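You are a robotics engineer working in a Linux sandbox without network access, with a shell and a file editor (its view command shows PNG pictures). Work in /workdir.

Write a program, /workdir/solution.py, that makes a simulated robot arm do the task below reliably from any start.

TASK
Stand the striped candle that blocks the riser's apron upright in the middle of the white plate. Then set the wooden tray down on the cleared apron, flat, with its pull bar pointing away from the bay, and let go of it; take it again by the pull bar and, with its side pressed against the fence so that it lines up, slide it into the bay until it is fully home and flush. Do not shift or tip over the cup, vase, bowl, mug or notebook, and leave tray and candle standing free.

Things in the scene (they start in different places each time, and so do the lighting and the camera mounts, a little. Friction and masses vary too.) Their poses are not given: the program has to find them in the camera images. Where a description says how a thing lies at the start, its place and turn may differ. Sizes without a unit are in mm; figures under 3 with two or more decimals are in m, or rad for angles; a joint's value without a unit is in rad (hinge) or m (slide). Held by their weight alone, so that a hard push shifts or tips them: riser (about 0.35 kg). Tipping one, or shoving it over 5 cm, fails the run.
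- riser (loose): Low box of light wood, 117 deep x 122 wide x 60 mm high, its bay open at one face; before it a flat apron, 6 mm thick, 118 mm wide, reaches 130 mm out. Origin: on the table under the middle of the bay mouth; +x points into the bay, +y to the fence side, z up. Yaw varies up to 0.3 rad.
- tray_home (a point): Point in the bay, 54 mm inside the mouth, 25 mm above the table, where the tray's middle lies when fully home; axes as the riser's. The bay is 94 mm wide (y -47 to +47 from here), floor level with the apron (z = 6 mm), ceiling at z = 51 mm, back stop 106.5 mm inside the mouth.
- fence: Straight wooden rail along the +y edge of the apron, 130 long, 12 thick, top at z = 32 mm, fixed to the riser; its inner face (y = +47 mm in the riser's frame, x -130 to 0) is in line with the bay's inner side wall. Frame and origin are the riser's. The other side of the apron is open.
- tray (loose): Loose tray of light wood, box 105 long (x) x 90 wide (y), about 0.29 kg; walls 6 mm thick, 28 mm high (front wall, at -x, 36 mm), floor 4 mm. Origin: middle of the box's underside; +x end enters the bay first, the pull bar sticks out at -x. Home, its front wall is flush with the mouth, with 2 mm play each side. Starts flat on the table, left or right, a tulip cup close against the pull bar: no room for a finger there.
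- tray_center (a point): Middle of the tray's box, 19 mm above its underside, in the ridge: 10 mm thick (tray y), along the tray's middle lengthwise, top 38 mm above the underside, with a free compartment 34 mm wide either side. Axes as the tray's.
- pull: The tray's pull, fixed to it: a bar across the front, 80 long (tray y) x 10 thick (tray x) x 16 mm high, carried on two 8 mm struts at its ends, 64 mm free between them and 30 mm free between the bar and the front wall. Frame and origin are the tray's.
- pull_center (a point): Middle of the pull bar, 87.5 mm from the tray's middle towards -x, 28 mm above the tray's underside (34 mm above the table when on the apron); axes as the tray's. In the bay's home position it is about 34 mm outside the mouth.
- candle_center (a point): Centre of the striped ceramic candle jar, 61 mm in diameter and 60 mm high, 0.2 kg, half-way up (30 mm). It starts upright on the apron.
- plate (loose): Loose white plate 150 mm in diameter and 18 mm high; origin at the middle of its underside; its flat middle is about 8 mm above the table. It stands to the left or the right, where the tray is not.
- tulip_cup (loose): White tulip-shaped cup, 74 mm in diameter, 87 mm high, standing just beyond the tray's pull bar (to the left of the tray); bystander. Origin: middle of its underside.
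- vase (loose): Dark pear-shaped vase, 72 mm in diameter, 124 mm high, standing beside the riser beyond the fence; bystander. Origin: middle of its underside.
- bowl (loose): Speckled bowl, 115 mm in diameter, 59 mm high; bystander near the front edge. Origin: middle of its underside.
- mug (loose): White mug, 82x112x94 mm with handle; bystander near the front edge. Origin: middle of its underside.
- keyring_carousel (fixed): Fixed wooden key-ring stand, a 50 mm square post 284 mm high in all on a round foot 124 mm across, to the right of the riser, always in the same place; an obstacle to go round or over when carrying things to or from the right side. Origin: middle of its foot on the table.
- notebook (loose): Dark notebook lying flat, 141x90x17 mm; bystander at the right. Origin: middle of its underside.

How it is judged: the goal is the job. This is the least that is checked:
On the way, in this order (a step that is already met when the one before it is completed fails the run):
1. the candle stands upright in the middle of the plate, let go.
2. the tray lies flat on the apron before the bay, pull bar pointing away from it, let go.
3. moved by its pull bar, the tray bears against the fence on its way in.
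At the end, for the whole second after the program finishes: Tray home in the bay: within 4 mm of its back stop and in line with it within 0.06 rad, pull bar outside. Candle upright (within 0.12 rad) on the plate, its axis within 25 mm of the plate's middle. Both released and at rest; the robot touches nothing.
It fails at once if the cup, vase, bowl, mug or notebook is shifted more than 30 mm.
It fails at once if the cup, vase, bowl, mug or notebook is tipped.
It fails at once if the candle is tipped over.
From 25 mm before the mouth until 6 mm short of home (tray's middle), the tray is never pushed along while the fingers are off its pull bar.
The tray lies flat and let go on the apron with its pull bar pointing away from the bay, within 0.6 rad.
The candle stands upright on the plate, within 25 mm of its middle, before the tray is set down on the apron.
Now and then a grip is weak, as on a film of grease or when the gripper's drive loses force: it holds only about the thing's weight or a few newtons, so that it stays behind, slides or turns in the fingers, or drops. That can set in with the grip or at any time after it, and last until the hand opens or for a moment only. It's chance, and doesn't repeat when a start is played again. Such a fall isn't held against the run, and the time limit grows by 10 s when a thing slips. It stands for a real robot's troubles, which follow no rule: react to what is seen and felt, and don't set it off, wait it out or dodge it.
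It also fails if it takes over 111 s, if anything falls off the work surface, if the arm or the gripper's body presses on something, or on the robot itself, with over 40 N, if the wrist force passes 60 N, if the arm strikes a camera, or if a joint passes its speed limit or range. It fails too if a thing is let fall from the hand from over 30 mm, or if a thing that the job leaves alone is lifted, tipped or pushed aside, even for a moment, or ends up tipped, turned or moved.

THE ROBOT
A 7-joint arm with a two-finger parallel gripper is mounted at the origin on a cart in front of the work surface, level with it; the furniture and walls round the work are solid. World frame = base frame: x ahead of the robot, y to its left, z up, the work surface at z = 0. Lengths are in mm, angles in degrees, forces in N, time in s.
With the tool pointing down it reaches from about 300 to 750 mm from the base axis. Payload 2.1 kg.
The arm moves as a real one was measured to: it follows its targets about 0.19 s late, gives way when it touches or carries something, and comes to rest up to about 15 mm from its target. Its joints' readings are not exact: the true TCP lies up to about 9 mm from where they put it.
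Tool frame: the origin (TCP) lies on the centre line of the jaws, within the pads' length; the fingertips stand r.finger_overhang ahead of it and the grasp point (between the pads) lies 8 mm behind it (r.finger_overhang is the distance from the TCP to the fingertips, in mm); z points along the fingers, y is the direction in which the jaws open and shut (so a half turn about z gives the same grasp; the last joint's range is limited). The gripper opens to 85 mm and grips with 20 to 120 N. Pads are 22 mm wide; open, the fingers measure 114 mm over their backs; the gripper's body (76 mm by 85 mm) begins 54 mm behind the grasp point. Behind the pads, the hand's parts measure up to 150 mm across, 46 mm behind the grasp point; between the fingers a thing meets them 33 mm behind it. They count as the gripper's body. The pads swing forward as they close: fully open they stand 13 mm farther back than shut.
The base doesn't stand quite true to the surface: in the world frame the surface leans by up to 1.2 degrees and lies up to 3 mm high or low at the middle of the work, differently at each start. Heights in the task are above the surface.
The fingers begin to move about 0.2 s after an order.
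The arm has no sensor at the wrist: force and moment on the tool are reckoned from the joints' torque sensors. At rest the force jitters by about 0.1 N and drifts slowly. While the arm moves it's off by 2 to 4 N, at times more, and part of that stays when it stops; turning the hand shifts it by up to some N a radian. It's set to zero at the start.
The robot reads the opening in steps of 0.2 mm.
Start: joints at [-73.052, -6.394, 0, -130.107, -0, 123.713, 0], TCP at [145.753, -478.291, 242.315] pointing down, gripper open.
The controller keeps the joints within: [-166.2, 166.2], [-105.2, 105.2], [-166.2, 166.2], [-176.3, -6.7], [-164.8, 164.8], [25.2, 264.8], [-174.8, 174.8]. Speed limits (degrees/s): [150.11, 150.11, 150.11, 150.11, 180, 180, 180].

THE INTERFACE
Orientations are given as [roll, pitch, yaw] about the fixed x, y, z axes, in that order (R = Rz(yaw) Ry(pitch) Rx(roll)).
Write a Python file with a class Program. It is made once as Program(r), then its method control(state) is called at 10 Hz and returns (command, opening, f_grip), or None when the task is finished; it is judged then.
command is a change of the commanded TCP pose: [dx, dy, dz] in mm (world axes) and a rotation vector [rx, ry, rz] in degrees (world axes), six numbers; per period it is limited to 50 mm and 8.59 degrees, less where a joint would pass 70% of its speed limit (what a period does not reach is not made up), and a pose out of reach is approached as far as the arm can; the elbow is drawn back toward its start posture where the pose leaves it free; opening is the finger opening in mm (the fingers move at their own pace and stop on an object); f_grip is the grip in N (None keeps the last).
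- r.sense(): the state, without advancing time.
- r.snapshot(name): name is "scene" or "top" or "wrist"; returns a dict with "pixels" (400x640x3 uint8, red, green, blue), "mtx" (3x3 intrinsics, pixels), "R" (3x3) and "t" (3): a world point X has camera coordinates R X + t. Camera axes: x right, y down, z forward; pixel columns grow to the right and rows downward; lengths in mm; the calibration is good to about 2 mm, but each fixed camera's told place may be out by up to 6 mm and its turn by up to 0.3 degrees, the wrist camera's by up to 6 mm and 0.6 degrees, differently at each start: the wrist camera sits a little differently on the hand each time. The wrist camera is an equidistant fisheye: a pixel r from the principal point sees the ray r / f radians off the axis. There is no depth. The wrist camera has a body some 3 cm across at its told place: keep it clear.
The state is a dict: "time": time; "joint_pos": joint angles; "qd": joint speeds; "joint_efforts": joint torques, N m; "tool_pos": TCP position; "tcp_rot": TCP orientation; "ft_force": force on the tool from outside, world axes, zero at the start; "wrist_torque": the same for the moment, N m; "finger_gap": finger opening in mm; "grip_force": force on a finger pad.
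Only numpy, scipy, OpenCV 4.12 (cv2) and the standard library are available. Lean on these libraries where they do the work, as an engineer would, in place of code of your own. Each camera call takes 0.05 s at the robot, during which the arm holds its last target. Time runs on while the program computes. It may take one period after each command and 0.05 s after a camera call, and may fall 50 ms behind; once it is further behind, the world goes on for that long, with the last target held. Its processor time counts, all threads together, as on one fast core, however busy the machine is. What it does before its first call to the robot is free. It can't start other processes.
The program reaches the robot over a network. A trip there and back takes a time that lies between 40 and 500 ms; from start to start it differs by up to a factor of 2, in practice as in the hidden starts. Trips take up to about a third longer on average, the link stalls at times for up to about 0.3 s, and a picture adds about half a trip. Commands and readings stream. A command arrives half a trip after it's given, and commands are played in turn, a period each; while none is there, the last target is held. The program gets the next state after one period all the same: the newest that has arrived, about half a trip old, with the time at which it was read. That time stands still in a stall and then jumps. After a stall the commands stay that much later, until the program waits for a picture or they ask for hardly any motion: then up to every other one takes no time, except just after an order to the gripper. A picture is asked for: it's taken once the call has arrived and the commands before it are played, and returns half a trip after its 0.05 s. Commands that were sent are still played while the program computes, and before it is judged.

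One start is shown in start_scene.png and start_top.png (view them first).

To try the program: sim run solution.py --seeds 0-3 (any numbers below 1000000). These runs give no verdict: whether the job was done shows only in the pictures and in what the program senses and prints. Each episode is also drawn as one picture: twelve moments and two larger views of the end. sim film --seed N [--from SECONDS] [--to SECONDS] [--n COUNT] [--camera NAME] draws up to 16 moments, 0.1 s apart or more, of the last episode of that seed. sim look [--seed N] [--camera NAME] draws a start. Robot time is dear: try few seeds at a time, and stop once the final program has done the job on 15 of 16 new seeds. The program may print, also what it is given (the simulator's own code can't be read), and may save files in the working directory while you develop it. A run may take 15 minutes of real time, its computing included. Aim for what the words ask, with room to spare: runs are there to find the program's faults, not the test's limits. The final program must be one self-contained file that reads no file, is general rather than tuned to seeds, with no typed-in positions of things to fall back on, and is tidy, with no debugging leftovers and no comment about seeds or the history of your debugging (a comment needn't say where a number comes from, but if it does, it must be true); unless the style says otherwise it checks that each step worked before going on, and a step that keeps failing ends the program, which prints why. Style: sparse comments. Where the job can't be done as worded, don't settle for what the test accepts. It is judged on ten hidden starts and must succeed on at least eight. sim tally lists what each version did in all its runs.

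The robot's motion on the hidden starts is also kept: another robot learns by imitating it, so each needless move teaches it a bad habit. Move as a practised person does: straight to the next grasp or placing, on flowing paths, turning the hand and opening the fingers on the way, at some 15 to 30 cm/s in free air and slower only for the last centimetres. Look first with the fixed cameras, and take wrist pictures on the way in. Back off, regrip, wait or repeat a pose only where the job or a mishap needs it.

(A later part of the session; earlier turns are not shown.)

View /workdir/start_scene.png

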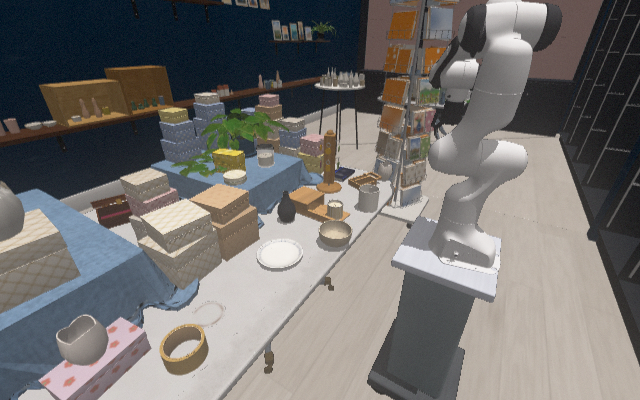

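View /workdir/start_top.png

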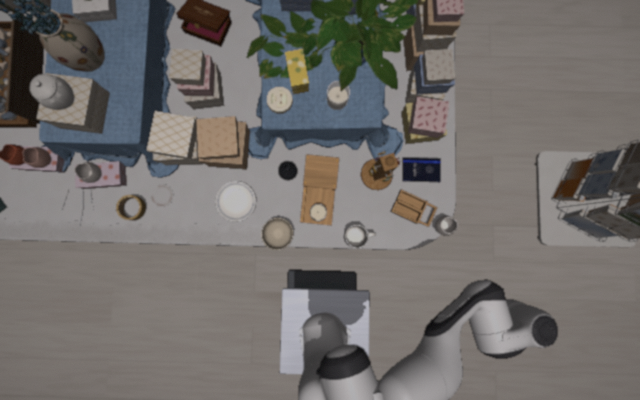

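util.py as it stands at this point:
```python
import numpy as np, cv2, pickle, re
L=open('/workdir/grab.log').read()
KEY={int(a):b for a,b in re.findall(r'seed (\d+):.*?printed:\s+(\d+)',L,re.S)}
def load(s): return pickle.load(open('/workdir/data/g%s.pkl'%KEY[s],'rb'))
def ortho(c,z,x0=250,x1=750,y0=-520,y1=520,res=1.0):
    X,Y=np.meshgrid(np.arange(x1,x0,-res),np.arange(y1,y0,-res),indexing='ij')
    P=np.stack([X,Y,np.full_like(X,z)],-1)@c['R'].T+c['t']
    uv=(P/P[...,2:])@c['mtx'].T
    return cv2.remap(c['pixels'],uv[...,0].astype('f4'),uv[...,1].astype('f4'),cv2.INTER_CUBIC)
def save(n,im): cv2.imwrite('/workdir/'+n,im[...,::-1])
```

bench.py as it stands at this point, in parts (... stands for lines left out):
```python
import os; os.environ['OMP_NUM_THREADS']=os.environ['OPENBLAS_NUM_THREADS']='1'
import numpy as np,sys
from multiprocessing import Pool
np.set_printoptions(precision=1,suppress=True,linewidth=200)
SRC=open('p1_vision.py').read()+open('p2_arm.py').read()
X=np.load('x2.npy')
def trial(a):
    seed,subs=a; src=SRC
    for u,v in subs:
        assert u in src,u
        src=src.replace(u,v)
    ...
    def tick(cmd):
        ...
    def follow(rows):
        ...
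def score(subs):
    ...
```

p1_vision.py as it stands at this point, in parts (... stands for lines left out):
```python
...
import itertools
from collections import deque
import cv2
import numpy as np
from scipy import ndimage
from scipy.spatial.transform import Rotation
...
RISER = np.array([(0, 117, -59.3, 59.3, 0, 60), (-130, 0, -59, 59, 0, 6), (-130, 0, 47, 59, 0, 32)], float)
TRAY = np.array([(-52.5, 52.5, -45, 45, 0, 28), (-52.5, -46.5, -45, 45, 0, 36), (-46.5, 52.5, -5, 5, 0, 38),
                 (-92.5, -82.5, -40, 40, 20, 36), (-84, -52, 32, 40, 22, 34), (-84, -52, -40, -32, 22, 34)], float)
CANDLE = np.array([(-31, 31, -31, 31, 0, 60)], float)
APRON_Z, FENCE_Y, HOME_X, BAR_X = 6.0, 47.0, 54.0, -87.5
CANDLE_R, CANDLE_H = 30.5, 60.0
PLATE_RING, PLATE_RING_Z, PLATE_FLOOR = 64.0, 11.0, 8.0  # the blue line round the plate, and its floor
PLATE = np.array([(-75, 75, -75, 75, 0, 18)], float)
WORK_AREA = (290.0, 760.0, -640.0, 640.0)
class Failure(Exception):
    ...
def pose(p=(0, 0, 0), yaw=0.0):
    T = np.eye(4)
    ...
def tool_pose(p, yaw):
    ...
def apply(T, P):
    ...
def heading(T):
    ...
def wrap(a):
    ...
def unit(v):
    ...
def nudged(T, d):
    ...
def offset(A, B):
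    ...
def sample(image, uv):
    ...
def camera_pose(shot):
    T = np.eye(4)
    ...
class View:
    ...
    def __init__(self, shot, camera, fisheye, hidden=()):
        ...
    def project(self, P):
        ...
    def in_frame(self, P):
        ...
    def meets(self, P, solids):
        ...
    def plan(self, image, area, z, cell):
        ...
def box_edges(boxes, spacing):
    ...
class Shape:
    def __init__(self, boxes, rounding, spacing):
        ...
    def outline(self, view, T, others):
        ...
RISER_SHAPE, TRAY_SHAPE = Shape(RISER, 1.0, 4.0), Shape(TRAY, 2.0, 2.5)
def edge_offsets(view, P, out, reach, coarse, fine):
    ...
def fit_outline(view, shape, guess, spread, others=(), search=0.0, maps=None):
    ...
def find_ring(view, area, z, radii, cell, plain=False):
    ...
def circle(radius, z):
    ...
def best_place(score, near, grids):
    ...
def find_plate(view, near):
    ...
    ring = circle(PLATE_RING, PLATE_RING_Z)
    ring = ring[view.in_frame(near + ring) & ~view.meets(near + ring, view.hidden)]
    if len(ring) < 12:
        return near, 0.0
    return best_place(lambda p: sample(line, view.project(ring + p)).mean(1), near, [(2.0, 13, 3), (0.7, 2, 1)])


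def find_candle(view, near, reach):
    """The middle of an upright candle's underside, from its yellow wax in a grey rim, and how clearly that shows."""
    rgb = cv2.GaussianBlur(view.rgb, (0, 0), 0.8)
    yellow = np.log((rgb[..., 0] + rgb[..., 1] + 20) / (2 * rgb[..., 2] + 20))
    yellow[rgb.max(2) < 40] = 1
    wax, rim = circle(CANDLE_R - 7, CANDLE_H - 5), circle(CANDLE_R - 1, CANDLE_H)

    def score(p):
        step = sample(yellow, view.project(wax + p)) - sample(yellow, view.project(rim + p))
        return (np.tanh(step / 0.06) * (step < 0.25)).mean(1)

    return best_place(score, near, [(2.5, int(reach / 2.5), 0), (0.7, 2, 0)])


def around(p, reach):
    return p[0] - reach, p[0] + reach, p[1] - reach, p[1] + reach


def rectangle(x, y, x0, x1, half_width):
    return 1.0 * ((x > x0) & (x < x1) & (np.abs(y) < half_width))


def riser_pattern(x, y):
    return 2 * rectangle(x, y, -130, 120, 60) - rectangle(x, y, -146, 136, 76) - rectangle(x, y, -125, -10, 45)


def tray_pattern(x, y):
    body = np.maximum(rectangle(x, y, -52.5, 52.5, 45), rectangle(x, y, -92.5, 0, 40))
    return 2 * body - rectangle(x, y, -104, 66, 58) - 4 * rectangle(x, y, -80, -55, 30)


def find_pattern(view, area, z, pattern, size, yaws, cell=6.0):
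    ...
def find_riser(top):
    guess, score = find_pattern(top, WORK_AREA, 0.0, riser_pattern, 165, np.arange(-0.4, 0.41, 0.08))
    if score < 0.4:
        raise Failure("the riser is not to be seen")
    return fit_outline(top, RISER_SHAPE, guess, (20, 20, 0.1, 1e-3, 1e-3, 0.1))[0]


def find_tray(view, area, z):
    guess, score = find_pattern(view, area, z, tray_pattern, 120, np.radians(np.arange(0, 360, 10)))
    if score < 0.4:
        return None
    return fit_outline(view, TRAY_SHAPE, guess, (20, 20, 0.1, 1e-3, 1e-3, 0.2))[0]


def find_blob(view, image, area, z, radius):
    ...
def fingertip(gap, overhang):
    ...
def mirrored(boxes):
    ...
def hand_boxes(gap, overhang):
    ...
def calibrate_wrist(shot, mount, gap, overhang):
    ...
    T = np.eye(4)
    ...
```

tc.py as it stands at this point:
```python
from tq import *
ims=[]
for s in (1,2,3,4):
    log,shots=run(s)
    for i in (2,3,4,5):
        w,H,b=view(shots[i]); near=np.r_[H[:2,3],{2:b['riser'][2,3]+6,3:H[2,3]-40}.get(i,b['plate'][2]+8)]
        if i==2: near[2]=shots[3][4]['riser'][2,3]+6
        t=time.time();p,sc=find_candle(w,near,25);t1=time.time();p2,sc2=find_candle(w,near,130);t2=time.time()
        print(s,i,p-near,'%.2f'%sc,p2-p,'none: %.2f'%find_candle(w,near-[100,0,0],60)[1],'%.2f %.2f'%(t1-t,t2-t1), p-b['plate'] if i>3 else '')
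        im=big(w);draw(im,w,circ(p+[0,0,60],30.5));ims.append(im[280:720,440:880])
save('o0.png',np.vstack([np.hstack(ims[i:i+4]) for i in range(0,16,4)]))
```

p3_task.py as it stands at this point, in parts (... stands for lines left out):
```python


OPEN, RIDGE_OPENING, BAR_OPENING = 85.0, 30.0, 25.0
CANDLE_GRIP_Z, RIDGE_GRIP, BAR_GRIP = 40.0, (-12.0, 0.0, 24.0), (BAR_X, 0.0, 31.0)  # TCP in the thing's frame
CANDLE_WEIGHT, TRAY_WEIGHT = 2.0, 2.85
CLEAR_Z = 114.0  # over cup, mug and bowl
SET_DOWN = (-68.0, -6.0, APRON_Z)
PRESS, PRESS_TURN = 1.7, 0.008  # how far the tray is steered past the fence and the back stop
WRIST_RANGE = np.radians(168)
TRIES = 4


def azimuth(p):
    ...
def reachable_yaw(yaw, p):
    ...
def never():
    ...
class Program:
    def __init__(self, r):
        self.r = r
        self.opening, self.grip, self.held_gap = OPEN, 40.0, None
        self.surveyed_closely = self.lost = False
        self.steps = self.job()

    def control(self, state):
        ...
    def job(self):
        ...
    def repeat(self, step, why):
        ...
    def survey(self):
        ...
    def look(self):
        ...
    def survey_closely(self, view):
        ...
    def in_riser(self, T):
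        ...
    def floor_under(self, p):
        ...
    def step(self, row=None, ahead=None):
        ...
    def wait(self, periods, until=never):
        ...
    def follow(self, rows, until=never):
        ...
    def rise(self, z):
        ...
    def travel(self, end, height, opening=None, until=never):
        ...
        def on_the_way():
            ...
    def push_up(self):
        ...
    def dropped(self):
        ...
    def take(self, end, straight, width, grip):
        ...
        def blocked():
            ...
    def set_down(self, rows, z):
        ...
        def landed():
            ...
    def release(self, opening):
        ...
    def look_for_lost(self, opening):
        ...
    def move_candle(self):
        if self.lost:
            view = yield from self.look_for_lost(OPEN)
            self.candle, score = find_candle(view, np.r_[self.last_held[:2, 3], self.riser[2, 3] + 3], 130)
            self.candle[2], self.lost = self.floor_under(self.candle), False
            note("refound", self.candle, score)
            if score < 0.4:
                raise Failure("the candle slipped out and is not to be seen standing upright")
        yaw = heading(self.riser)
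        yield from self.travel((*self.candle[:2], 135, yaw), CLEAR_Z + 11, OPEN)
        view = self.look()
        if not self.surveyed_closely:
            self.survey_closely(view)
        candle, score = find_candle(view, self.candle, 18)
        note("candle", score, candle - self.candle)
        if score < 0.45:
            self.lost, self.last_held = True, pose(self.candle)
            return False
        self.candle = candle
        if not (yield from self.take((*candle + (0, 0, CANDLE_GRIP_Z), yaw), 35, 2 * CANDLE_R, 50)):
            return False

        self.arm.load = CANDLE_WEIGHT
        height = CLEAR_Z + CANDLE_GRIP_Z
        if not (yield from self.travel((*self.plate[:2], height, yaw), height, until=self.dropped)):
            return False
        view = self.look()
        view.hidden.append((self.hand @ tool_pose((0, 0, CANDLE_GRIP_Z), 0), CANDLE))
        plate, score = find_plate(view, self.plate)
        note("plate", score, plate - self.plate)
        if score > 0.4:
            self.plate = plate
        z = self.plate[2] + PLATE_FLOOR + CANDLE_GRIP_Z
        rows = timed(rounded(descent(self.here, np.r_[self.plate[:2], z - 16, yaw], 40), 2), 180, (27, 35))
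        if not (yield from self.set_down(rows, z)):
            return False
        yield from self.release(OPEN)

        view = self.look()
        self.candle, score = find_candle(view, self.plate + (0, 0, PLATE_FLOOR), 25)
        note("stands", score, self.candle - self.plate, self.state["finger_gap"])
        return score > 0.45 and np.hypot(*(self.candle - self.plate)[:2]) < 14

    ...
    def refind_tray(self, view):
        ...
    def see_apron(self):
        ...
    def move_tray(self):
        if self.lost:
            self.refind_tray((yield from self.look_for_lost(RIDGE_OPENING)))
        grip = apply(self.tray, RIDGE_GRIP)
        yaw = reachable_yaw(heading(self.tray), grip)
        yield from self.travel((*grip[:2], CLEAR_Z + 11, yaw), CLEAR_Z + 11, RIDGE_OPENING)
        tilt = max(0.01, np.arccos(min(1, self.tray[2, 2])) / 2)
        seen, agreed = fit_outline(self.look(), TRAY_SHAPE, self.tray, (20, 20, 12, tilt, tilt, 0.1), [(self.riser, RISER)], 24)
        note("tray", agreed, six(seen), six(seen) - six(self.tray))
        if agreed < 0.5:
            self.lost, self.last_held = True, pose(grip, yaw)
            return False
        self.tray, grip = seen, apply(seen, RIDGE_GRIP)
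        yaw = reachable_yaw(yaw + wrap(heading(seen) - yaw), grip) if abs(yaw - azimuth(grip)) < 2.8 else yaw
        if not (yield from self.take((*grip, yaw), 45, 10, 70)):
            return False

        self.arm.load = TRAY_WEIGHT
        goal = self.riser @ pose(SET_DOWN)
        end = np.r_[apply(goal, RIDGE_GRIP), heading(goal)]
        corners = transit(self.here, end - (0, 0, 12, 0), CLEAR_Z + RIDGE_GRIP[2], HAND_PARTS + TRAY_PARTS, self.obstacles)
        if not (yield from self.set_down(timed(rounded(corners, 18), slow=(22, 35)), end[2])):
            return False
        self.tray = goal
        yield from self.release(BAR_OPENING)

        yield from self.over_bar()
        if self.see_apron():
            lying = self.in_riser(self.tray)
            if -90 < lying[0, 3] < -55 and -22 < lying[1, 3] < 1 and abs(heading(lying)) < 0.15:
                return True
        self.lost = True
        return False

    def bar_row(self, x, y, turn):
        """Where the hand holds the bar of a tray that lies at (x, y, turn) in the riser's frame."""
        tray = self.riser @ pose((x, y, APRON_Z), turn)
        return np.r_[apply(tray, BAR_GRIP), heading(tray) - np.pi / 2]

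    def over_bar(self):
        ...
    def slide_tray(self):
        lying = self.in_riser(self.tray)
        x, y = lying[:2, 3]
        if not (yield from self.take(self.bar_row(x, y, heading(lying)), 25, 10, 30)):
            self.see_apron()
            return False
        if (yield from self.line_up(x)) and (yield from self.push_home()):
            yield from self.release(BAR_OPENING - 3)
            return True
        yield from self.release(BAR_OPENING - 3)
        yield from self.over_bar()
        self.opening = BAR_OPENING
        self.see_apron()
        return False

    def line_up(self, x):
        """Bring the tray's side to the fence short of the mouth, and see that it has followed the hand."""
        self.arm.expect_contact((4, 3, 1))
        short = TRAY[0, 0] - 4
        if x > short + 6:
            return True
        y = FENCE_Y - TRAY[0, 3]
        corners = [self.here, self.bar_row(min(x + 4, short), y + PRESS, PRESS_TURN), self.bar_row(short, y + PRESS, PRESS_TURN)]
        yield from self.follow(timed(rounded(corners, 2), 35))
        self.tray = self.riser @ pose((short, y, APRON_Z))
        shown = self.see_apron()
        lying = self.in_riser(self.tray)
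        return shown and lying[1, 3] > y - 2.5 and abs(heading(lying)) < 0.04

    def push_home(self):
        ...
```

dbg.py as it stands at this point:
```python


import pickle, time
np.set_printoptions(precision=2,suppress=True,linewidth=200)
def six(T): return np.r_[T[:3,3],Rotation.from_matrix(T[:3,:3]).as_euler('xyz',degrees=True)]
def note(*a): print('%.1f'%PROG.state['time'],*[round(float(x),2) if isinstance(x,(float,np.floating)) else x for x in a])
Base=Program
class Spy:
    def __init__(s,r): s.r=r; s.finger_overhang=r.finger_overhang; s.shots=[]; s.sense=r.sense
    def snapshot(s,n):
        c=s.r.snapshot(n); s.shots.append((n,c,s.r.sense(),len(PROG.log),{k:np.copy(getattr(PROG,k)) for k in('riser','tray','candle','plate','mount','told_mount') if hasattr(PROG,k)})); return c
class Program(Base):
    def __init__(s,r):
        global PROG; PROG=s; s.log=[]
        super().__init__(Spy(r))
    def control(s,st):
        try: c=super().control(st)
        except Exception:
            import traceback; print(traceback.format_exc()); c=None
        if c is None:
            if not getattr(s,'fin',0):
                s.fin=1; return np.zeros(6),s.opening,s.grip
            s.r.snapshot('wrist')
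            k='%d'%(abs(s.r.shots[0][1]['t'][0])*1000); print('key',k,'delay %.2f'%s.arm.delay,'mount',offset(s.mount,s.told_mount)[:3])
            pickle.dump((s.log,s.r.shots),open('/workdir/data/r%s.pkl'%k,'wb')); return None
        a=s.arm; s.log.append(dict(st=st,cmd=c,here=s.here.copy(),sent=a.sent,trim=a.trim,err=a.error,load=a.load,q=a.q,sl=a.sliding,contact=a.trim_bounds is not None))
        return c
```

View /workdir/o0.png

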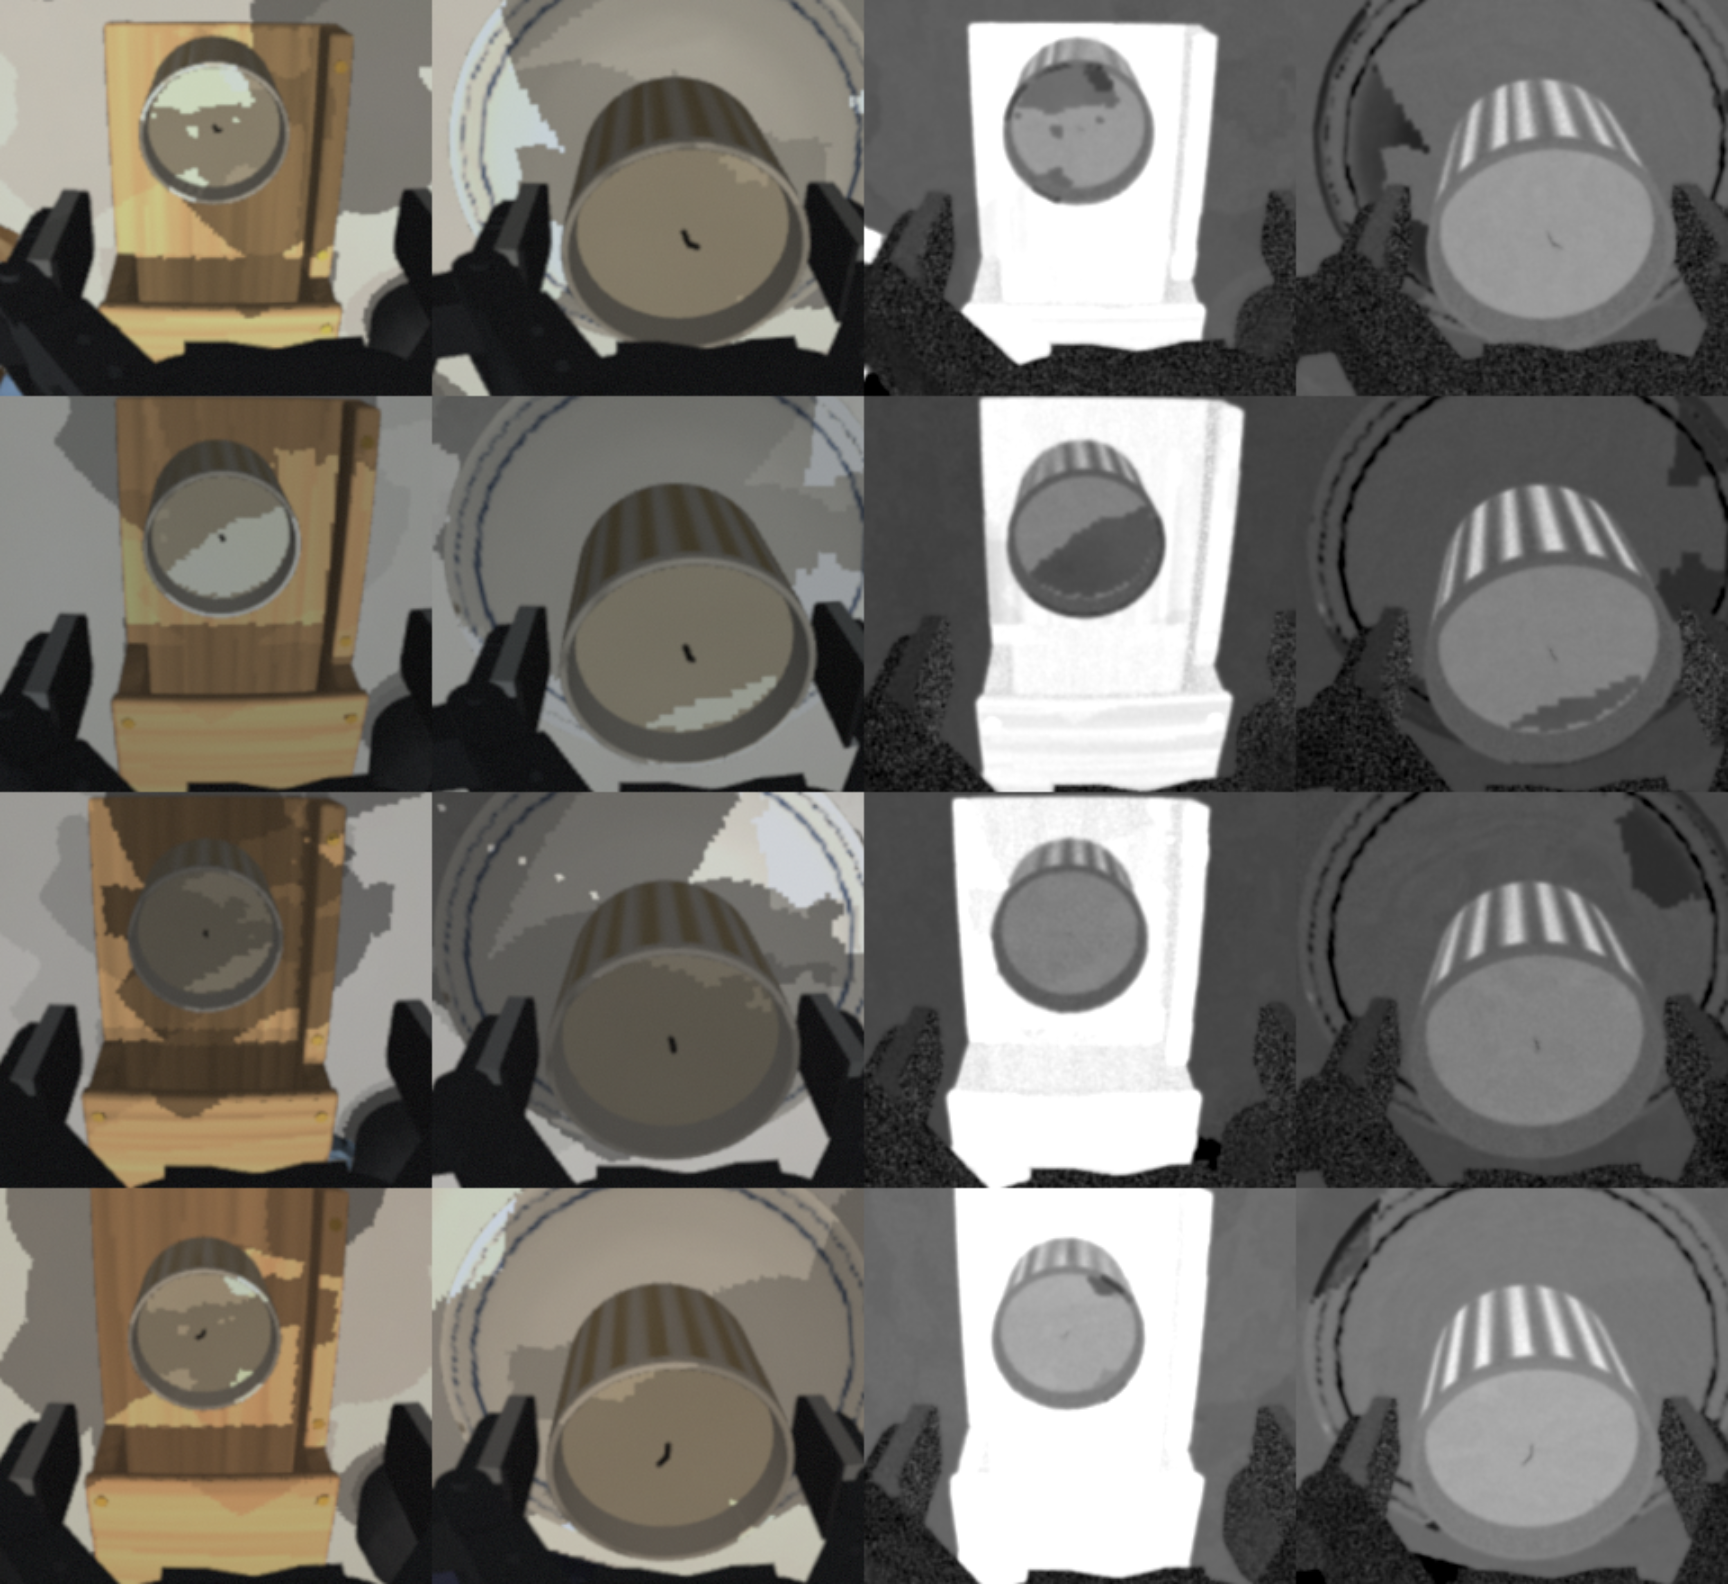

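```bash
cd /workdir; python3 - <<'E'
s=open('p1_vision.py').read()
a=s.index("def find_candle("); b=s.index("def around(")
s=s[:a]+'''def find_candle(view, near, reach):
    """The middle of an upright candle's underside, and how clearly its top shows.

    In shade the wax is yellower than the rim; in full light the rim is a bright line; the wick is always dark.
    """
    rgb = cv2.GaussianBlur(view.rgb, (0, 0), 0.7)
    hand = cv2.dilate(cv2.morphologyEx(np.uint8(rgb.max(2) < 40), cv2.MORPH_OPEN, np.ones((9, 9))), np.ones((5, 5))) > 0
    yellow = np.log((rgb[..., 0] + rgb[..., 1] + 20) / (2 * rgb[..., 2] + 20))
    level = np.log(rgb[..., 2] + 10)
    bright = cv2.morphologyEx(level, cv2.MORPH_TOPHAT, np.ones((7, 7))) - 0.05
    dark = cv2.morphologyEx(level, cv2.MORPH_BLACKHAT, np.ones((7, 7)))
    yellow[hand], bright[hand], dark[hand] = 1, 0, 0
    dark = cv2.dilate(dark, np.ones((9, 9)))
    wax, rim = circle(CANDLE_R - 7, CANDLE_H - 5), circle(CANDLE_R - 1.3, CANDLE_H)

    def score(p):
        on_rim = view.project(rim + p)
        step = sample(yellow, view.project(wax + p)) - sample(yellow, on_rim)
        edge = np.maximum(np.tanh(step / 0.06) * (step < 0.25), np.tanh(sample(bright, on_rim) / 0.12))
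        wick = sample(dark, view.project(p + (0, 0, CANDLE_H - 5)))[:, 0]
        return 0.75 * edge.mean(1) + 0.25 * np.clip(wick / 0.5, 0, 1)

    return best_place(score, near, [(2.5, int(reach / 2.5), 0), (0.7, 2, 0)])


'''+s[b:]
open('p1_vision.py','w').write(s)
s=open('tc.py').read()
s=s.replace("(1,2,3,4)","range(1,9)").replace("(2,3,4,5)","(2,3,4)").replace("range(0,16,4)","range(0,24,6)").replace("i:i+4","i:i+6").replace("im[280:720,440:880]","cv2.resize(im[280:720,440:880],(320,320))").replace(", p-b['plate'] if i>3 else ''","")
open('tc.py','w').write(s)
E
python3 tc.py
```

View /workdir/o0.png

```text
1 2 [  7.5 -10.7   0. ] 0.83 [0. 0. 0.] none: 0.26 0.03 0.31
1 3 [-2.5 -1.1  0. ] 0.82 [0. 0. 0.] none: 0.34 0.04 0.37
1 4 [-3.2 -0.7  0. ] 0.79 [0. 0. 0.] none: 0.35 0.02 0.13
2 2 [ 5.  -3.6  0. ] 0.93 [0. 0. 0.] none: 0.30 0.04 0.21
2 3 [-2.5  0.7  0. ] 0.92 [0. 0. 0.] none: 0.45 0.02 0.13
2 4 [-5.  0.  0.] 0.84 [0. 0. 0.] none: 0.43 0.02 0.13
3 2 [ 8.9 -0.7  0. ] 0.84 [0. 0. 0.] none: 0.35 0.02 0.13
3 3 [-2.5 -0.7  0. ] 0.85 [0. 0. 0.] none: 0.37 0.02 0.13
3 4 [-2.5  0.   0. ] 0.83 [0. 0. 0.] none: 0.36 0.03 0.13
4 2 [ 11.8 -13.2   0. ] 0.87 [0. 0. 0.] none: 0.35 0.03 0.14
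4 3 [-1.8 -0.7  0. ] 0.89 [0. 0. 0.] none: 0.35 0.02 0.13
4 4 [-2.5 -0.7  0. ] 0.84 [0. 0. 0.] none: 0.40 0.03 0.13
5 2 [ 3.9 -7.5  0. ] 0.79 [0. 0. 0.] none: 0.41 0.02 0.13
5 3 [-2.5  0.7  0. ] 0.86 [0. 0. 0.] none: 0.54 0.02 0.13
5 4 [-3.2  0.   0. ] 0.85 [0. 0. 0.] none: 0.35 0.02 0.14
6 2 [ 3.2 -5.   0. ] 0.85 [0. 0. 0.] none: 0.33 0.02 0.13
6 3 [-1.8  0.   0. ] 0.87 [0. 0. 0.] none: 0.29 0.03 0.13
6 4 [-4.3 -0.7  0. ] 0.86 [0.4 0.  0. ] none: 0.39 0.03 0.13
7 2 [ 2.5 -8.2  0. ] 0.84 [0. 0. 0.] none: 0.34 0.02 0.13
7 3 [-3.6  0.7  0. ] 0.88 [0. 0. 0.] none: 0.40 0.02 0.13
7 4 [-5.  0.  0.] 0.86 [0. 0. 0.] none: 0.35 0.03 0.14
8 2 [ 6.4 -7.5  0. ] 0.88 [0. 0. 0.] none: 0.38 0.03 0.13
8 3 [-1.8 -0.7  0. ] 0.87 [0. 0. 0.] none: 0.43 0.03 0.13
8 4 [-0.7 -0.7  0. ] 0.85 [0. 0. 0.] none: 0.43 0.02 0.13
```

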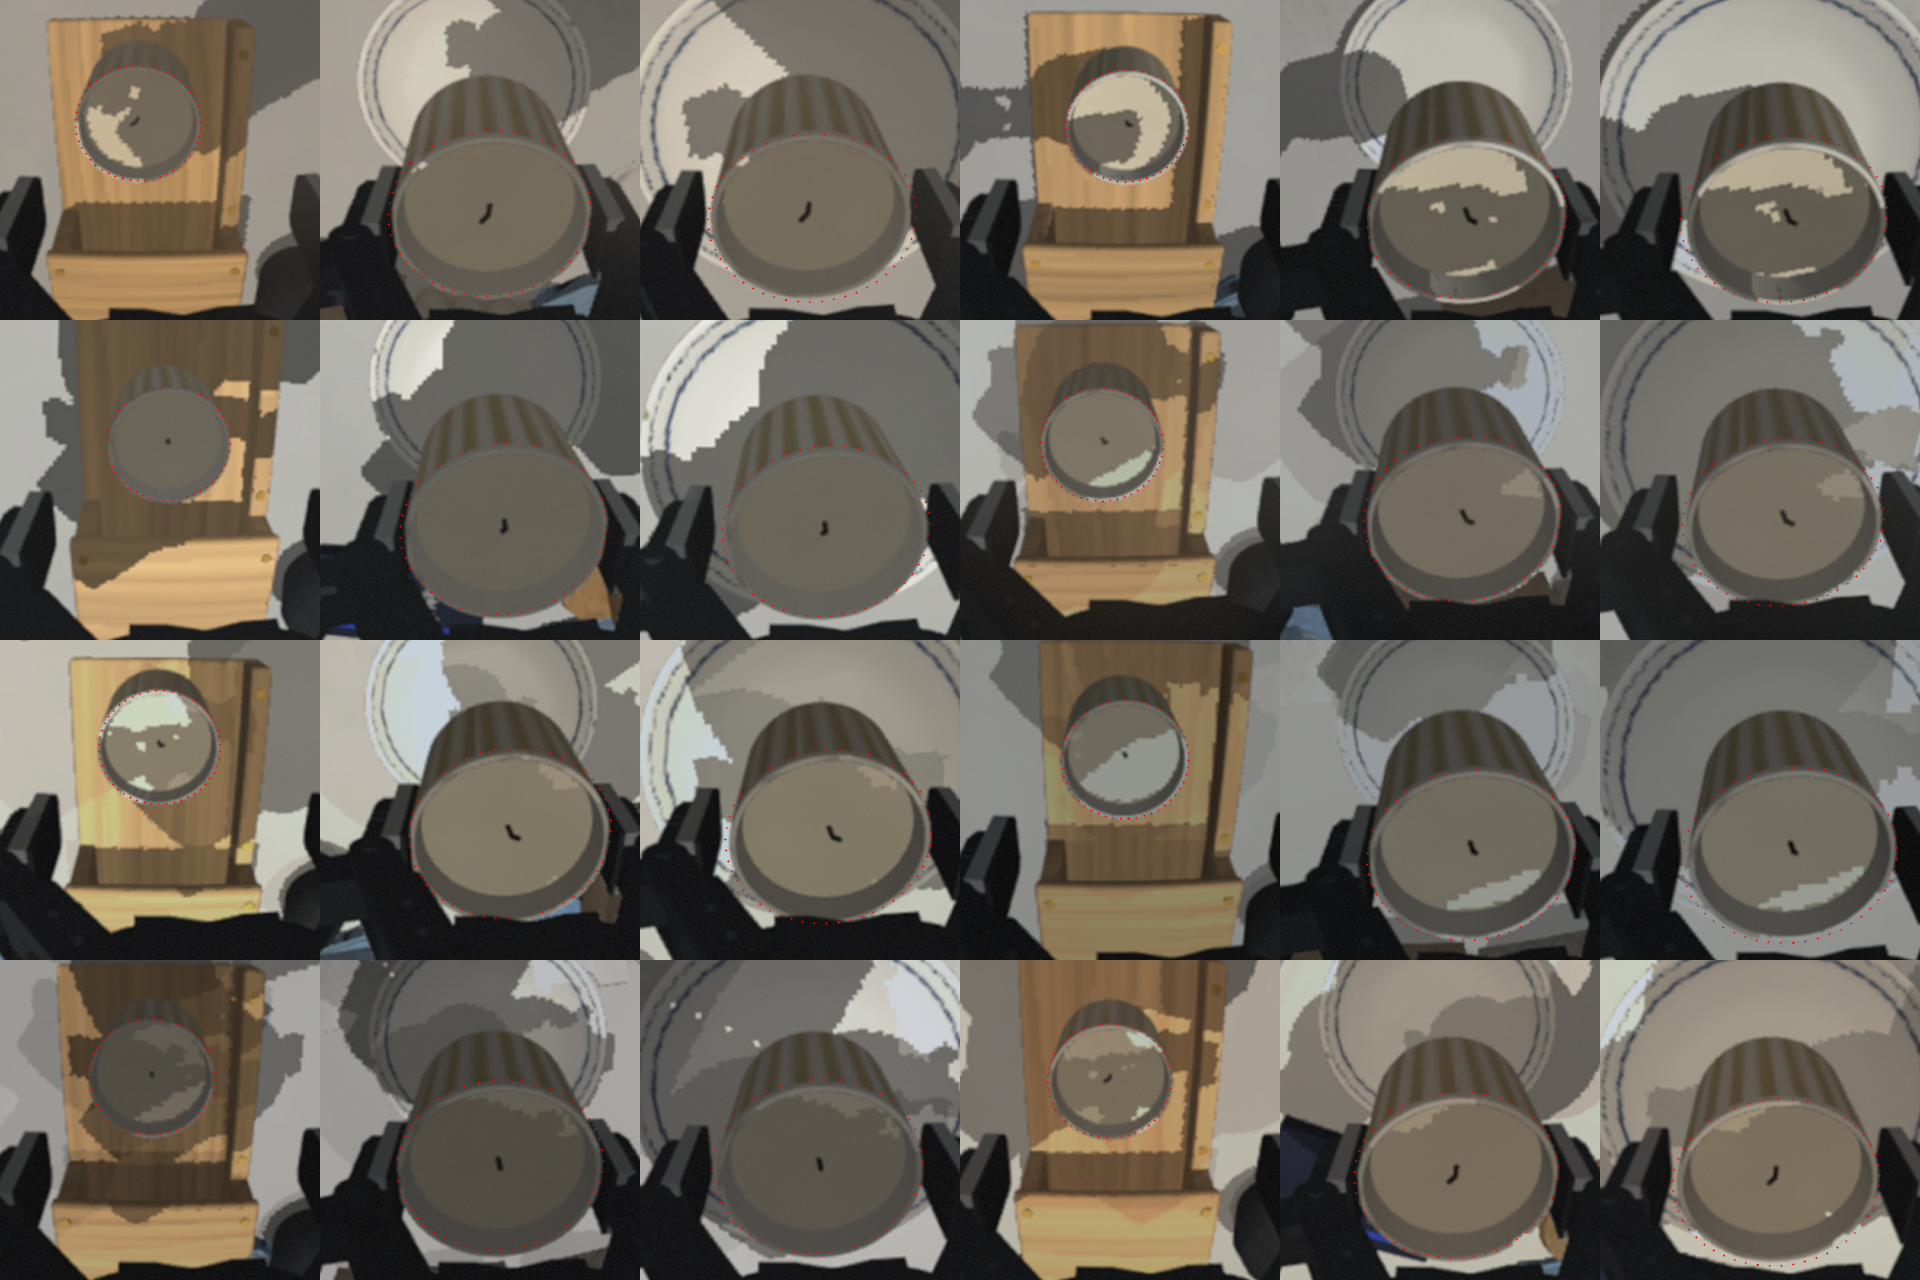

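```bash
cd /workdir; python3 - <<'E'
s=open('p3_task.py').read()
s=s.replace("if score < 0.45:","if score < CANDLE_SEEN:").replace("return score > 0.45","return score > CANDLE_SEEN").replace('''            if score < 0.4:
                raise Failure("the candle slipped''','''            if score < CANDLE_SEEN:
                raise Failure("the candle slipped''').replace("TRIES = 4","CANDLE_SEEN = 0.56\nTRIES = 4").replace("(-68.0, -6.0","(-70.0, -6.0")
s=s.replace('''        return np.r_[apply(tray, BAR_GRIP), heading(tray) - np.pi / 2]''','''        return np.r_[apply(tray, np.add(BAR_GRIP, (0, self.along_bar, 0))), heading(tray) - np.pi / 2]''')
s=s.replace("        self.steps = self.job()","        self.along_bar = 0.0\n        self.steps = self.job()")
s=s.replace('''        return shown and lying[1, 3] > y - 2.5 and abs(heading(lying)) < 0.04
''','''        if not (shown and lying[1, 3] > y - 3 and abs(heading(lying)) < 0.04):
            return False
        self.along_bar = (np.linalg.inv(self.tray) @ self.hand)[1, 3]
        return True
''')
s=s.replace('''        yield from self.over_bar()
        self.opening = BAR''','''        self.along_bar = 0.0
        yield from self.over_bar()
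        self.opening = BAR''')
open('p3_task.py','w').write(s)
s=open('dbg.py').read()
s=s.replace("        a=s.arm; s.log","""        inj=INJECT.get('%d'%(abs(s.r.shots[0][1]['t'][0])*1000))
        if inj:
            s.n=getattr(s,'n',0)+(s.arm.load==inj[0] or getattr(s,'n',0)>0)
            if inj[1]<=s.n<inj[1]+2: c=(c[0],s.held_gap+9,c[2]); note('INJECT',s.here)
        a=s.arm; s.log""")
open('dbg.py','w').write(s)
E
cat > go.sh <<'E'
cd /workdir; cat p1_vision.py p2_arm.py p3_task.py dbg.py > dev.py; python3 -c "
from util import KEY; print('INJECT=',{KEY[k]:v for k,v in dict(${2}).items()})" >> dev.py; sim run dev.py --seeds $1 | tee -a runs.log | grep -v drawn
E
bash go.sh 9-13 "{9:(2.0,12),10:(2.0,1),11:(2.85,22),12:(2.85,17),13:(2.85,2)}"
```

```text
seed 9: ran (35.61 s, 0.57 s of it while the program computed)
  peaks (forces smoothed over 0.04 s; joint_speed as a share of its limit): {'wrist_N': 9.0, 'joint_speed': 0.2}
  printed:
    4.5 riser 0.95 [530.86  79.3   -3.09   0.07   0.32   9.77] [-4.18 -7.84 -3.08]
    4.5 candle 0.87 [1.8 0.7 0. ]
    5.7 take [ 0.96  0.19 -1.33] -0.58
    6.4 closed 58.99 55.29 [ 0.62  1.78 -0.14]
    7.5 INJECT [476.25  -9.33 153.99   0.17]
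    7.6 INJECT [473.49 -36.94 154.     0.17]
    9.1 lost at [472.77 -69.08 156.62]
    10.9 refound [ 470.97 -179.08   -3.09] 0.71
    12.7 candle 0.63 [-4.3  5.   0. ]
    14.0 take [ 0.93 -1.22  2.83] -0.25
    14.7 closed 58.17 53.59 [ 0.43 -1.63  0.22]
    17.1 plate 0.94 [-2. -4.  8.]
    19.0 landed False [-0.18  0.28 -5.59] [-2.84 -2.35 -2.37 -1.83 -2.75 -1.43  0.05  3.33]
    19.6 stands 0.52 [-7.5 -1.8  8. ] 84.87
    21.1 candle 0.64 [13.9  3.9  0. ]
    22.3 take [ 0.55 -0.65  0.74] 0.34
    23.0 closed 58.17 53.42 [ 0.93 -0.19  1.07]
    24.4 plate 0.94 [ 0.   0.  -1.4]
    26.0 landed False [-2.95 -0.92  3.79] [-2.46 -1.98 -3.03 -2.65 -1.81 -1.37 -2.24  2.36]
    26.7 stands 0.52 [-13.2  -3.6   8. ] 85.08
    28.1 candle 0.63 [12.5  6.4  0. ]
    29.2 take [ 0.32 -2.74  3.76] 2.14
    30.0 closed 58.17 53.49 [-0.49 -1.78  0.36]
    31.5 plate 0.91 [0.  0.6 1.4]
    33.1 landed False [-1.85  1.31 -0.12] [-2.21 -2.43 -2.18 -2.5  -2.02 -1.69 -1.8   1.64]
    33.8 stands 0.51 [-4.3 -3.9  8. ] 85.08
    Giving up: the candle does not stand on the plate
    key 57358 delay 2.89 mount [-0.04  2.68  1.02]
seed 10: ran (41.3 s, 0.59 s of it while the program computed)
  peaks (forces smoothed over 0.04 s; joint_speed as a share of its limit): {'wrist_N': 9.14, 'joint_speed': 0.5}
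  printed:
    4.4 riser 1.0 [598.05  14.    -1.38  -0.06   0.04 -11.73] [ 3.83 -9.9  -1.38]
    4.4 candle 0.85 [2.5 2.5 0. ]
    5.7 take [  1.25  -0.54 -24.66] -0.4
    6.6 closed 59.41 55.25 [0.69 1.26 0.34]
    6.6 INJECT [515.29  23.22  45.3   -0.22]
    6.7 INJECT [515.29  23.22  48.66  -0.22]
    8.3 lost at [519.26  23.54  60.27]
    9.9 refound [518.56  20.34   4.62] 0.87
    11.4 candle 0.87 [-1.1  1.1  0. ]
    12.8 take [ 0.89 -0.95  1.8 ] 1.77
    13.6 closed 59.41 54.66 [ 0.64 -0.61  0.48]
    16.5 plate 0.98 [ 3.4 -0.7  6.6]
    18.3 landed False [-0.76 -0.27 -2.97] [-2.4  -1.64 -1.67 -1.41 -0.87 -1.57 -0.47  4.73]
    19.1 stands 0.82 [0. 0. 8.] 84.87
    23.2 tray 0.98 [ 478.58 -347.2    -3.22   -0.01    0.14   65.77] [-6.36 -2.1  -1.84 -0.    0.14  0.65]
    24.6 take [2.79 0.28 0.35] 0.4
    25.2 closed 8.69 68.86 [ 0.82 -1.95  0.97]
    29.4 landed False [-0.59 -1.86 -0.57] [-2.25 -3.57 -3.1  -2.52 -2.45 -1.93 -0.18  4.15]
    32.7 apron 0.96 0.98 [596.67  15.54  -1.66  -0.03   0.17 -11.9 ] tray [-65.24  -9.18   5.99   0.19] hand [-156.97   -7.25   85.32  -90.31]
    33.8 take [ 2.74 -1.82  1.01] -0.09
    34.4 closed 9.11 33.02 [ 2.07 -1.8   0.07]
    35.7 apron 0.94 0.92 [596.44  16.41  -1.64  -0.04   0.17 -11.83] tray [-56.68   1.73   5.99   0.14] hand [-144.38    2.49   37.12  -89.55]
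    38.0 apron 0.82 0.0 [595.09  14.37  -2.41  -0.09   0.22 -11.94] tray [54.  2.  6. -0.] hand [-32.58   2.73  36.53 -89.61]
    key 40721 delay 3.28 mount [-3.78 -3.96 -2.89]
seed 11: ran (58.16 s, 0.38 s of it while the program computed)
  peaks (forces smoothed over 0.04 s; joint_speed as a share of its limit): {'wrist_N': 9.44, 'joint_speed': 0.57}
  printed:
    4.4 riser 1.0 [575.12  45.64  -5.42   0.    -0.13 -15.74] [14.74 -3.35 -5.42]
    4.4 candle 0.94 [-3.2 -2.5  0. ]
    5.7 take [ 1.72 -0.05 -0.45] 0.19
    6.4 closed 59.2 53.92 [ 0.8   1.76 -0.31]
    9.4 plate 0.98 [14.7  8.7  1.4]
    11.2 landed False [-0.09 -0.99 -3.24] [-0.93 -2.11 -0.48 -0.87 -0.54 -0.39  0.26  4.3 ]
    11.9 stands 0.93 [-3.9  0.7  8. ] 85.08
    16.0 tray 0.99 [ 394.03 -286.97   -3.06    0.12    0.35  100.57] [-10.02  -2.04   2.36   0.12   0.35   0.33]
    17.4 take [ 2.02 -1.67  0.5 ] -0.45
    18.0 closed 8.69 68.98 [ 0.42 -2.54  1.24]
    20.1 INJECT [470.98 -24.24 138.     0.21]
    20.2 INJECT [476.95  -2.34 138.     0.09]
    21.4 landed True [ 2.48 -2.22 87.57] [-2.14 -2.07 -2.07 -3.04 -1.98  0.16  1.27  1.39]
    21.7 lost at [484.09  10.13 141.59]
    23.6 refound [(array([472.34,  11.69,  -1.01,   1.01,  -2.73,  15.18]), np.float64(0.9829787234042553)), (array([472.26,  11.87,  -0.84,   1.56,  -2.65,  15.13]), np.float64(0.9829059829059829))]
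    25.2 tray 0.96 [471.32  14.13   1.     2.05  -3.26  15.17] [-1.03  2.44  2.01  1.05 -0.53 -0.01]
    26.5 take [ 0.95 -0.73  0.34] 0.59
    27.1 closed 8.69 68.07 [ 0.95 -0.74  0.38]
    29.9 landed False [-2.08 -0.06  2.54] [-1.15 -1.25 -2.6  -2.48 -2.52 -1.98 -2.08  4.42]
    32.9 apron 0.8 0.7 [573.25  44.78  -5.38  -0.02  -0.15 -16.08] tray [-68.81  -5.71   5.97   0.14] hand [-157.68   -4.14   85.46  -89.69]
    34.0 take [ 1.87 -2.67 -0.06] 0.85
    34.5 closed 9.31 31.05 [ 1.54 -2.6  -0.08]
    35.7 apron 0.9 0.89 [571.85  45.16  -5.38  -0.02  -0.15 -16.12] tray [-55.1    1.58   5.99  -0.02] hand [-143.24    3.52   37.37  -89.6 ]
    38.2 apron 0.91 0.0 [574.59  42.79  -4.37   0.01  -0.28 -16.14] tray [54.  2.  6.  0.] hand [-35.52   3.94  36.92 -89.61]
    39.0 apron 0.93 0.0 [577.39  43.33  -3.91  -0.05  -0.35 -15.74] tray [54.  2.  6.  0.] hand [-35.57   3.86  36.55 -89.68]
    40.5 apron 0.93 0.0 [578.14  42.27  -4.32  -0.12  -0.35 -15.78] tray [51.93  2.    6.   -0.  ] hand [-32.11   6.79  87.88 -89.64]
    41.6 take [ 0.88  1.91 -0.18] 0.31
    42.2 closed 9.31 30.12 [0.68 2.91 0.37]
    43.0 apron 0.92 0.0 [580.65  44.1   -3.89  -0.18  -0.42 -15.75] tray [54.  2.  6. -0.] hand [-35.45  -1.89  36.54 -89.79]
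    44.0 apron 0.91 0.0 [585.34  48.64  -3.73  -0.25  -0.47 -15.36] tray [54.  2.  6. -0.] hand [-35.42  -1.94  36.51 -89.84]
    45.7 apron 0.93 0.0 [585.92  47.53  -4.16  -0.31  -0.47 -15.46] tray [52.08  2.    6.    0.  ] hand [-34.1    5.99  86.21 -89.55]
    46.7 take [ 1.21  0.97 -0.17] 1.74
    47.2 closed 9.31 30.01 [0.94 1.93 0.2 ]
    48.1 apron 0.92 0.0 [588.04  49.56  -3.8   -0.36  -0.53 -15.5 ] tray [54.  2.  6.  0.] hand [-35.3   -0.87  36.78 -89.79]
    49.3 apron 0.9 0.0 [592.11  53.12  -3.72  -0.41  -0.57 -15.29] tray [54.  2.  6.  0.] hand [-35.25  -0.88  36.78 -89.76]
    50.8 apron 0.88 0.0 [592.73  51.97  -4.19  -0.45  -0.56 -15.37] tray [52.25  2.    6.    0.  ] hand [-33.7    5.16  87.88 -89.66]
    51.8 take [0.92 1.   2.09] 0.83
    52.4 closed 9.31 30.16 [0.65 1.55 0.26]
    53.2 apron 0.85 0.0 [594.2   53.57  -3.8   -0.46  -0.63 -15.59] tray [54.  2.  6.  0.] hand [-35.13  -0.4   36.54 -89.57]
    54.8 apron 0.83 0.0 [594.47  54.16  -3.67  -0.49  -0.67 -15.73] tray [54.  2.  6. -0.] hand [-35.1   -0.41  36.52 -89.54]
    56.4 apron 0.84 0.0 [594.81  52.82  -4.25  -0.52  -0.67 -15.9 ] tray [52.4  2.   6.   0. ] hand [-27.83   7.69  88.58 -90.04]
    Giving up: the tray does not go home
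    key 43264 delay 2.44 mount [-4.44  2.26 -1.88]
seed 12: ran (40.38 s, 0.16 s of it while the program computed)
  peaks (forces smoothed over 0.04 s; joint_speed as a share of its limit): {'wrist_N': 10.18, 'joint_speed': 0.42}
  printed:
    4.0 riser 1.0 [541.14 -10.82  -1.12  -0.01  -0.31 -10.94] [  2.81 -11.34  -1.12]
    4.0 candle 0.89 [4.3 1.8 0. ]
    5.3 take [ 1.29  0.38 -2.14] 1.02
    6.0 closed 59.62 54.52 [ 0.87  1.74 -0.42]
    8.8 plate 0.98 [-3.3 -6.6  6.6]
    10.4 landed False [-1.11  2.11 -0.99] [-1.34 -2.49 -2.38 -2.17 -2.73 -2.24 -2.02  4.55]
    11.1 stands 0.83 [-0.7  1.1  8. ] 84.87
    15.4 tray 0.94 [496.85 477.22  -6.41  -0.19  -1.12   3.92] [ 4.26  1.99 -5.3  -0.19 -1.11 -0.67]
    16.8 take [ 2.07  2.29 -2.14] 1.93
    17.5 closed 8.69 68.54 [ 1.01  1.09 -0.31]
    19.1 INJECT [473.9  276.2  138.    -0.04]
    19.2 INJECT [472.44 248.53 138.    -0.06]
    20.3 landed True [  7.21  89.79 114.64] [-2.37 -2.19 -1.94 -2.81 -0.38 -0.46  0.31 -0.19]
    20.6 lost at [473.24 217.73 141.47]
    22.4 refound [(array([496.98, 208.73,  -0.86,  -0.74,   0.8 ,  -7.85]), np.float64(0.9607142857142857)), (array([497.01, 208.72,  -0.87,  -0.76,   0.74,  -7.86]), np.float64(0.960431654676259))]
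    23.6 tray 0.93 [495.77 209.54  -0.19  -0.79   0.66  -7.78] [-1.21  0.81  0.68 -0.05 -0.14  0.08]
    24.9 take [0.87 1.92 1.34] -0.29
    25.6 closed 8.69 68.2 [1.   1.31 0.24]
    28.5 landed False [-0.06  1.08  9.27] [-1.13 -1.   -1.4  -2.16 -2.38 -2.57 -2.78  1.7 ]
    31.7 apron 0.82 0.95 [539.84  -9.25  -0.76  -0.03  -0.43 -10.76] tray [-67.43  -5.16   5.95  -0.32] hand [-155.56   -7.78   87.3   -90.44]
    32.6 take [ 2.02  0.69 -2.82] 0.37
    33.4 closed 9.31 30.49 [ 1.39  0.66 -1.02]
    34.5 apron 0.94 0.89 [540.4   -7.25  -0.69  -0.05  -0.46 -11.19] tray [-54.74   1.83   5.98   0.3 ] hand [-142.75   -0.14   38.1   -89.16]
    37.2 apron 0.95 0.0 [543.16  -8.26  -0.24  -0.12  -0.51 -11.24] tray [54.  2.  6. -0.] hand [-34.25   0.59  38.23 -89.58]
    key 28819 delay 2.61 mount [ 2.19 -0.26  3.25]
seed 13: ran (38.63 s, 0.24 s of it while the program computed)
  peaks (forces smoothed over 0.04 s; joint_speed as a share of its limit): {'wrist_N': 10.13, 'joint_speed': 0.41}
  printed:
    3.9 riser 1.0 [538.72 -29.47  -2.27  -0.01   0.13  -4.49] [-1.88 -6.86 -2.27]
    3.9 candle 0.84 [-0.7 -0.7  0. ]
    5.2 take [ 0.99  0.05 -0.34] 1.01
    5.8 closed 58.99 55.14 [ 0.73  1.48 -0.45]
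    8.7 plate 0.98 [ -8.  -11.4   2.6]
    10.4 landed False [-0.06  1.1  -2.82] [-1.48 -1.21 -1.08 -0.43 -1.49 -1.64 -0.88  4.75]
    11.0 stands 0.84 [1.1 0.  8. ] 85.08
    15.4 tray 0.98 [447.9  429.45   0.38   0.02   0.06 105.53] [ 2.96 -1.85  2.65  0.02  0.06  0.78]
    16.7 take [2.85 0.19 0.45] 0.08
    17.3 closed 8.69 69.69 [1.04 1.94 0.88]
    17.4 INJECT [451.12 417.92  28.37   1.84]
    17.5 INJECT [451.12 417.92  36.28   1.84]
    18.6 landed True [ -2.41 437.14 114.52] [ 3.26  0.9  -2.2  -2.18 -0.43 -1.23  0.63  0.31]
    18.9 lost at [453.72 421.65  58.02]
    20.2 refound [(array([449.08, 430.01,   0.58,   0.3 ,   0.39, 105.13]), np.float64(0.9554140127388535)), (array([449.08, 430.  ,   0.58,   0.3 ,   0.39, 105.13]), np.float64(0.9554140127388535))]
    21.3 tray 0.97 [448.14 430.62   0.62   0.4    0.27 105.15] [-0.95  0.62  0.04  0.1  -0.11  0.02]
    22.6 take [  1.48  -0.41 -12.16] -1.14
    23.4 closed 8.69 69.86 [1.09 0.65 1.02]
    27.4 landed False [-0.8   0.63  2.29] [-2.9  -2.33 -4.5  -4.16 -4.02 -2.73 -3.2   4.62]
    30.6 apron 1.0 1.0 [538.91 -28.7   -1.73  -0.05  -0.05  -4.7 ] tray [-65.7   -5.78   5.97  -0.01] hand [-156.92   -7.56   86.15  -90.07]
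    31.6 take [1.34 0.51 1.61] 0.09
    32.2 closed 9.11 33.04 [ 0.99  0.19 -0.06]
    33.2 apron 0.98 0.94 [538.46 -27.54  -1.58  -0.07  -0.1   -4.53] tray [-56.04   1.59   6.     0.26] hand [-143.87    0.91   37.03  -89.66]
    35.5 apron 0.98 0.0 [538.44 -29.29  -2.24  -0.1   -0.04  -4.63] tray [54.  2.  6. -0.] hand [-33.53   1.15  36.01 -89.76]
    key 63630 delay 2.44 mount [-0.09  3.36  2.26]
5 run
```

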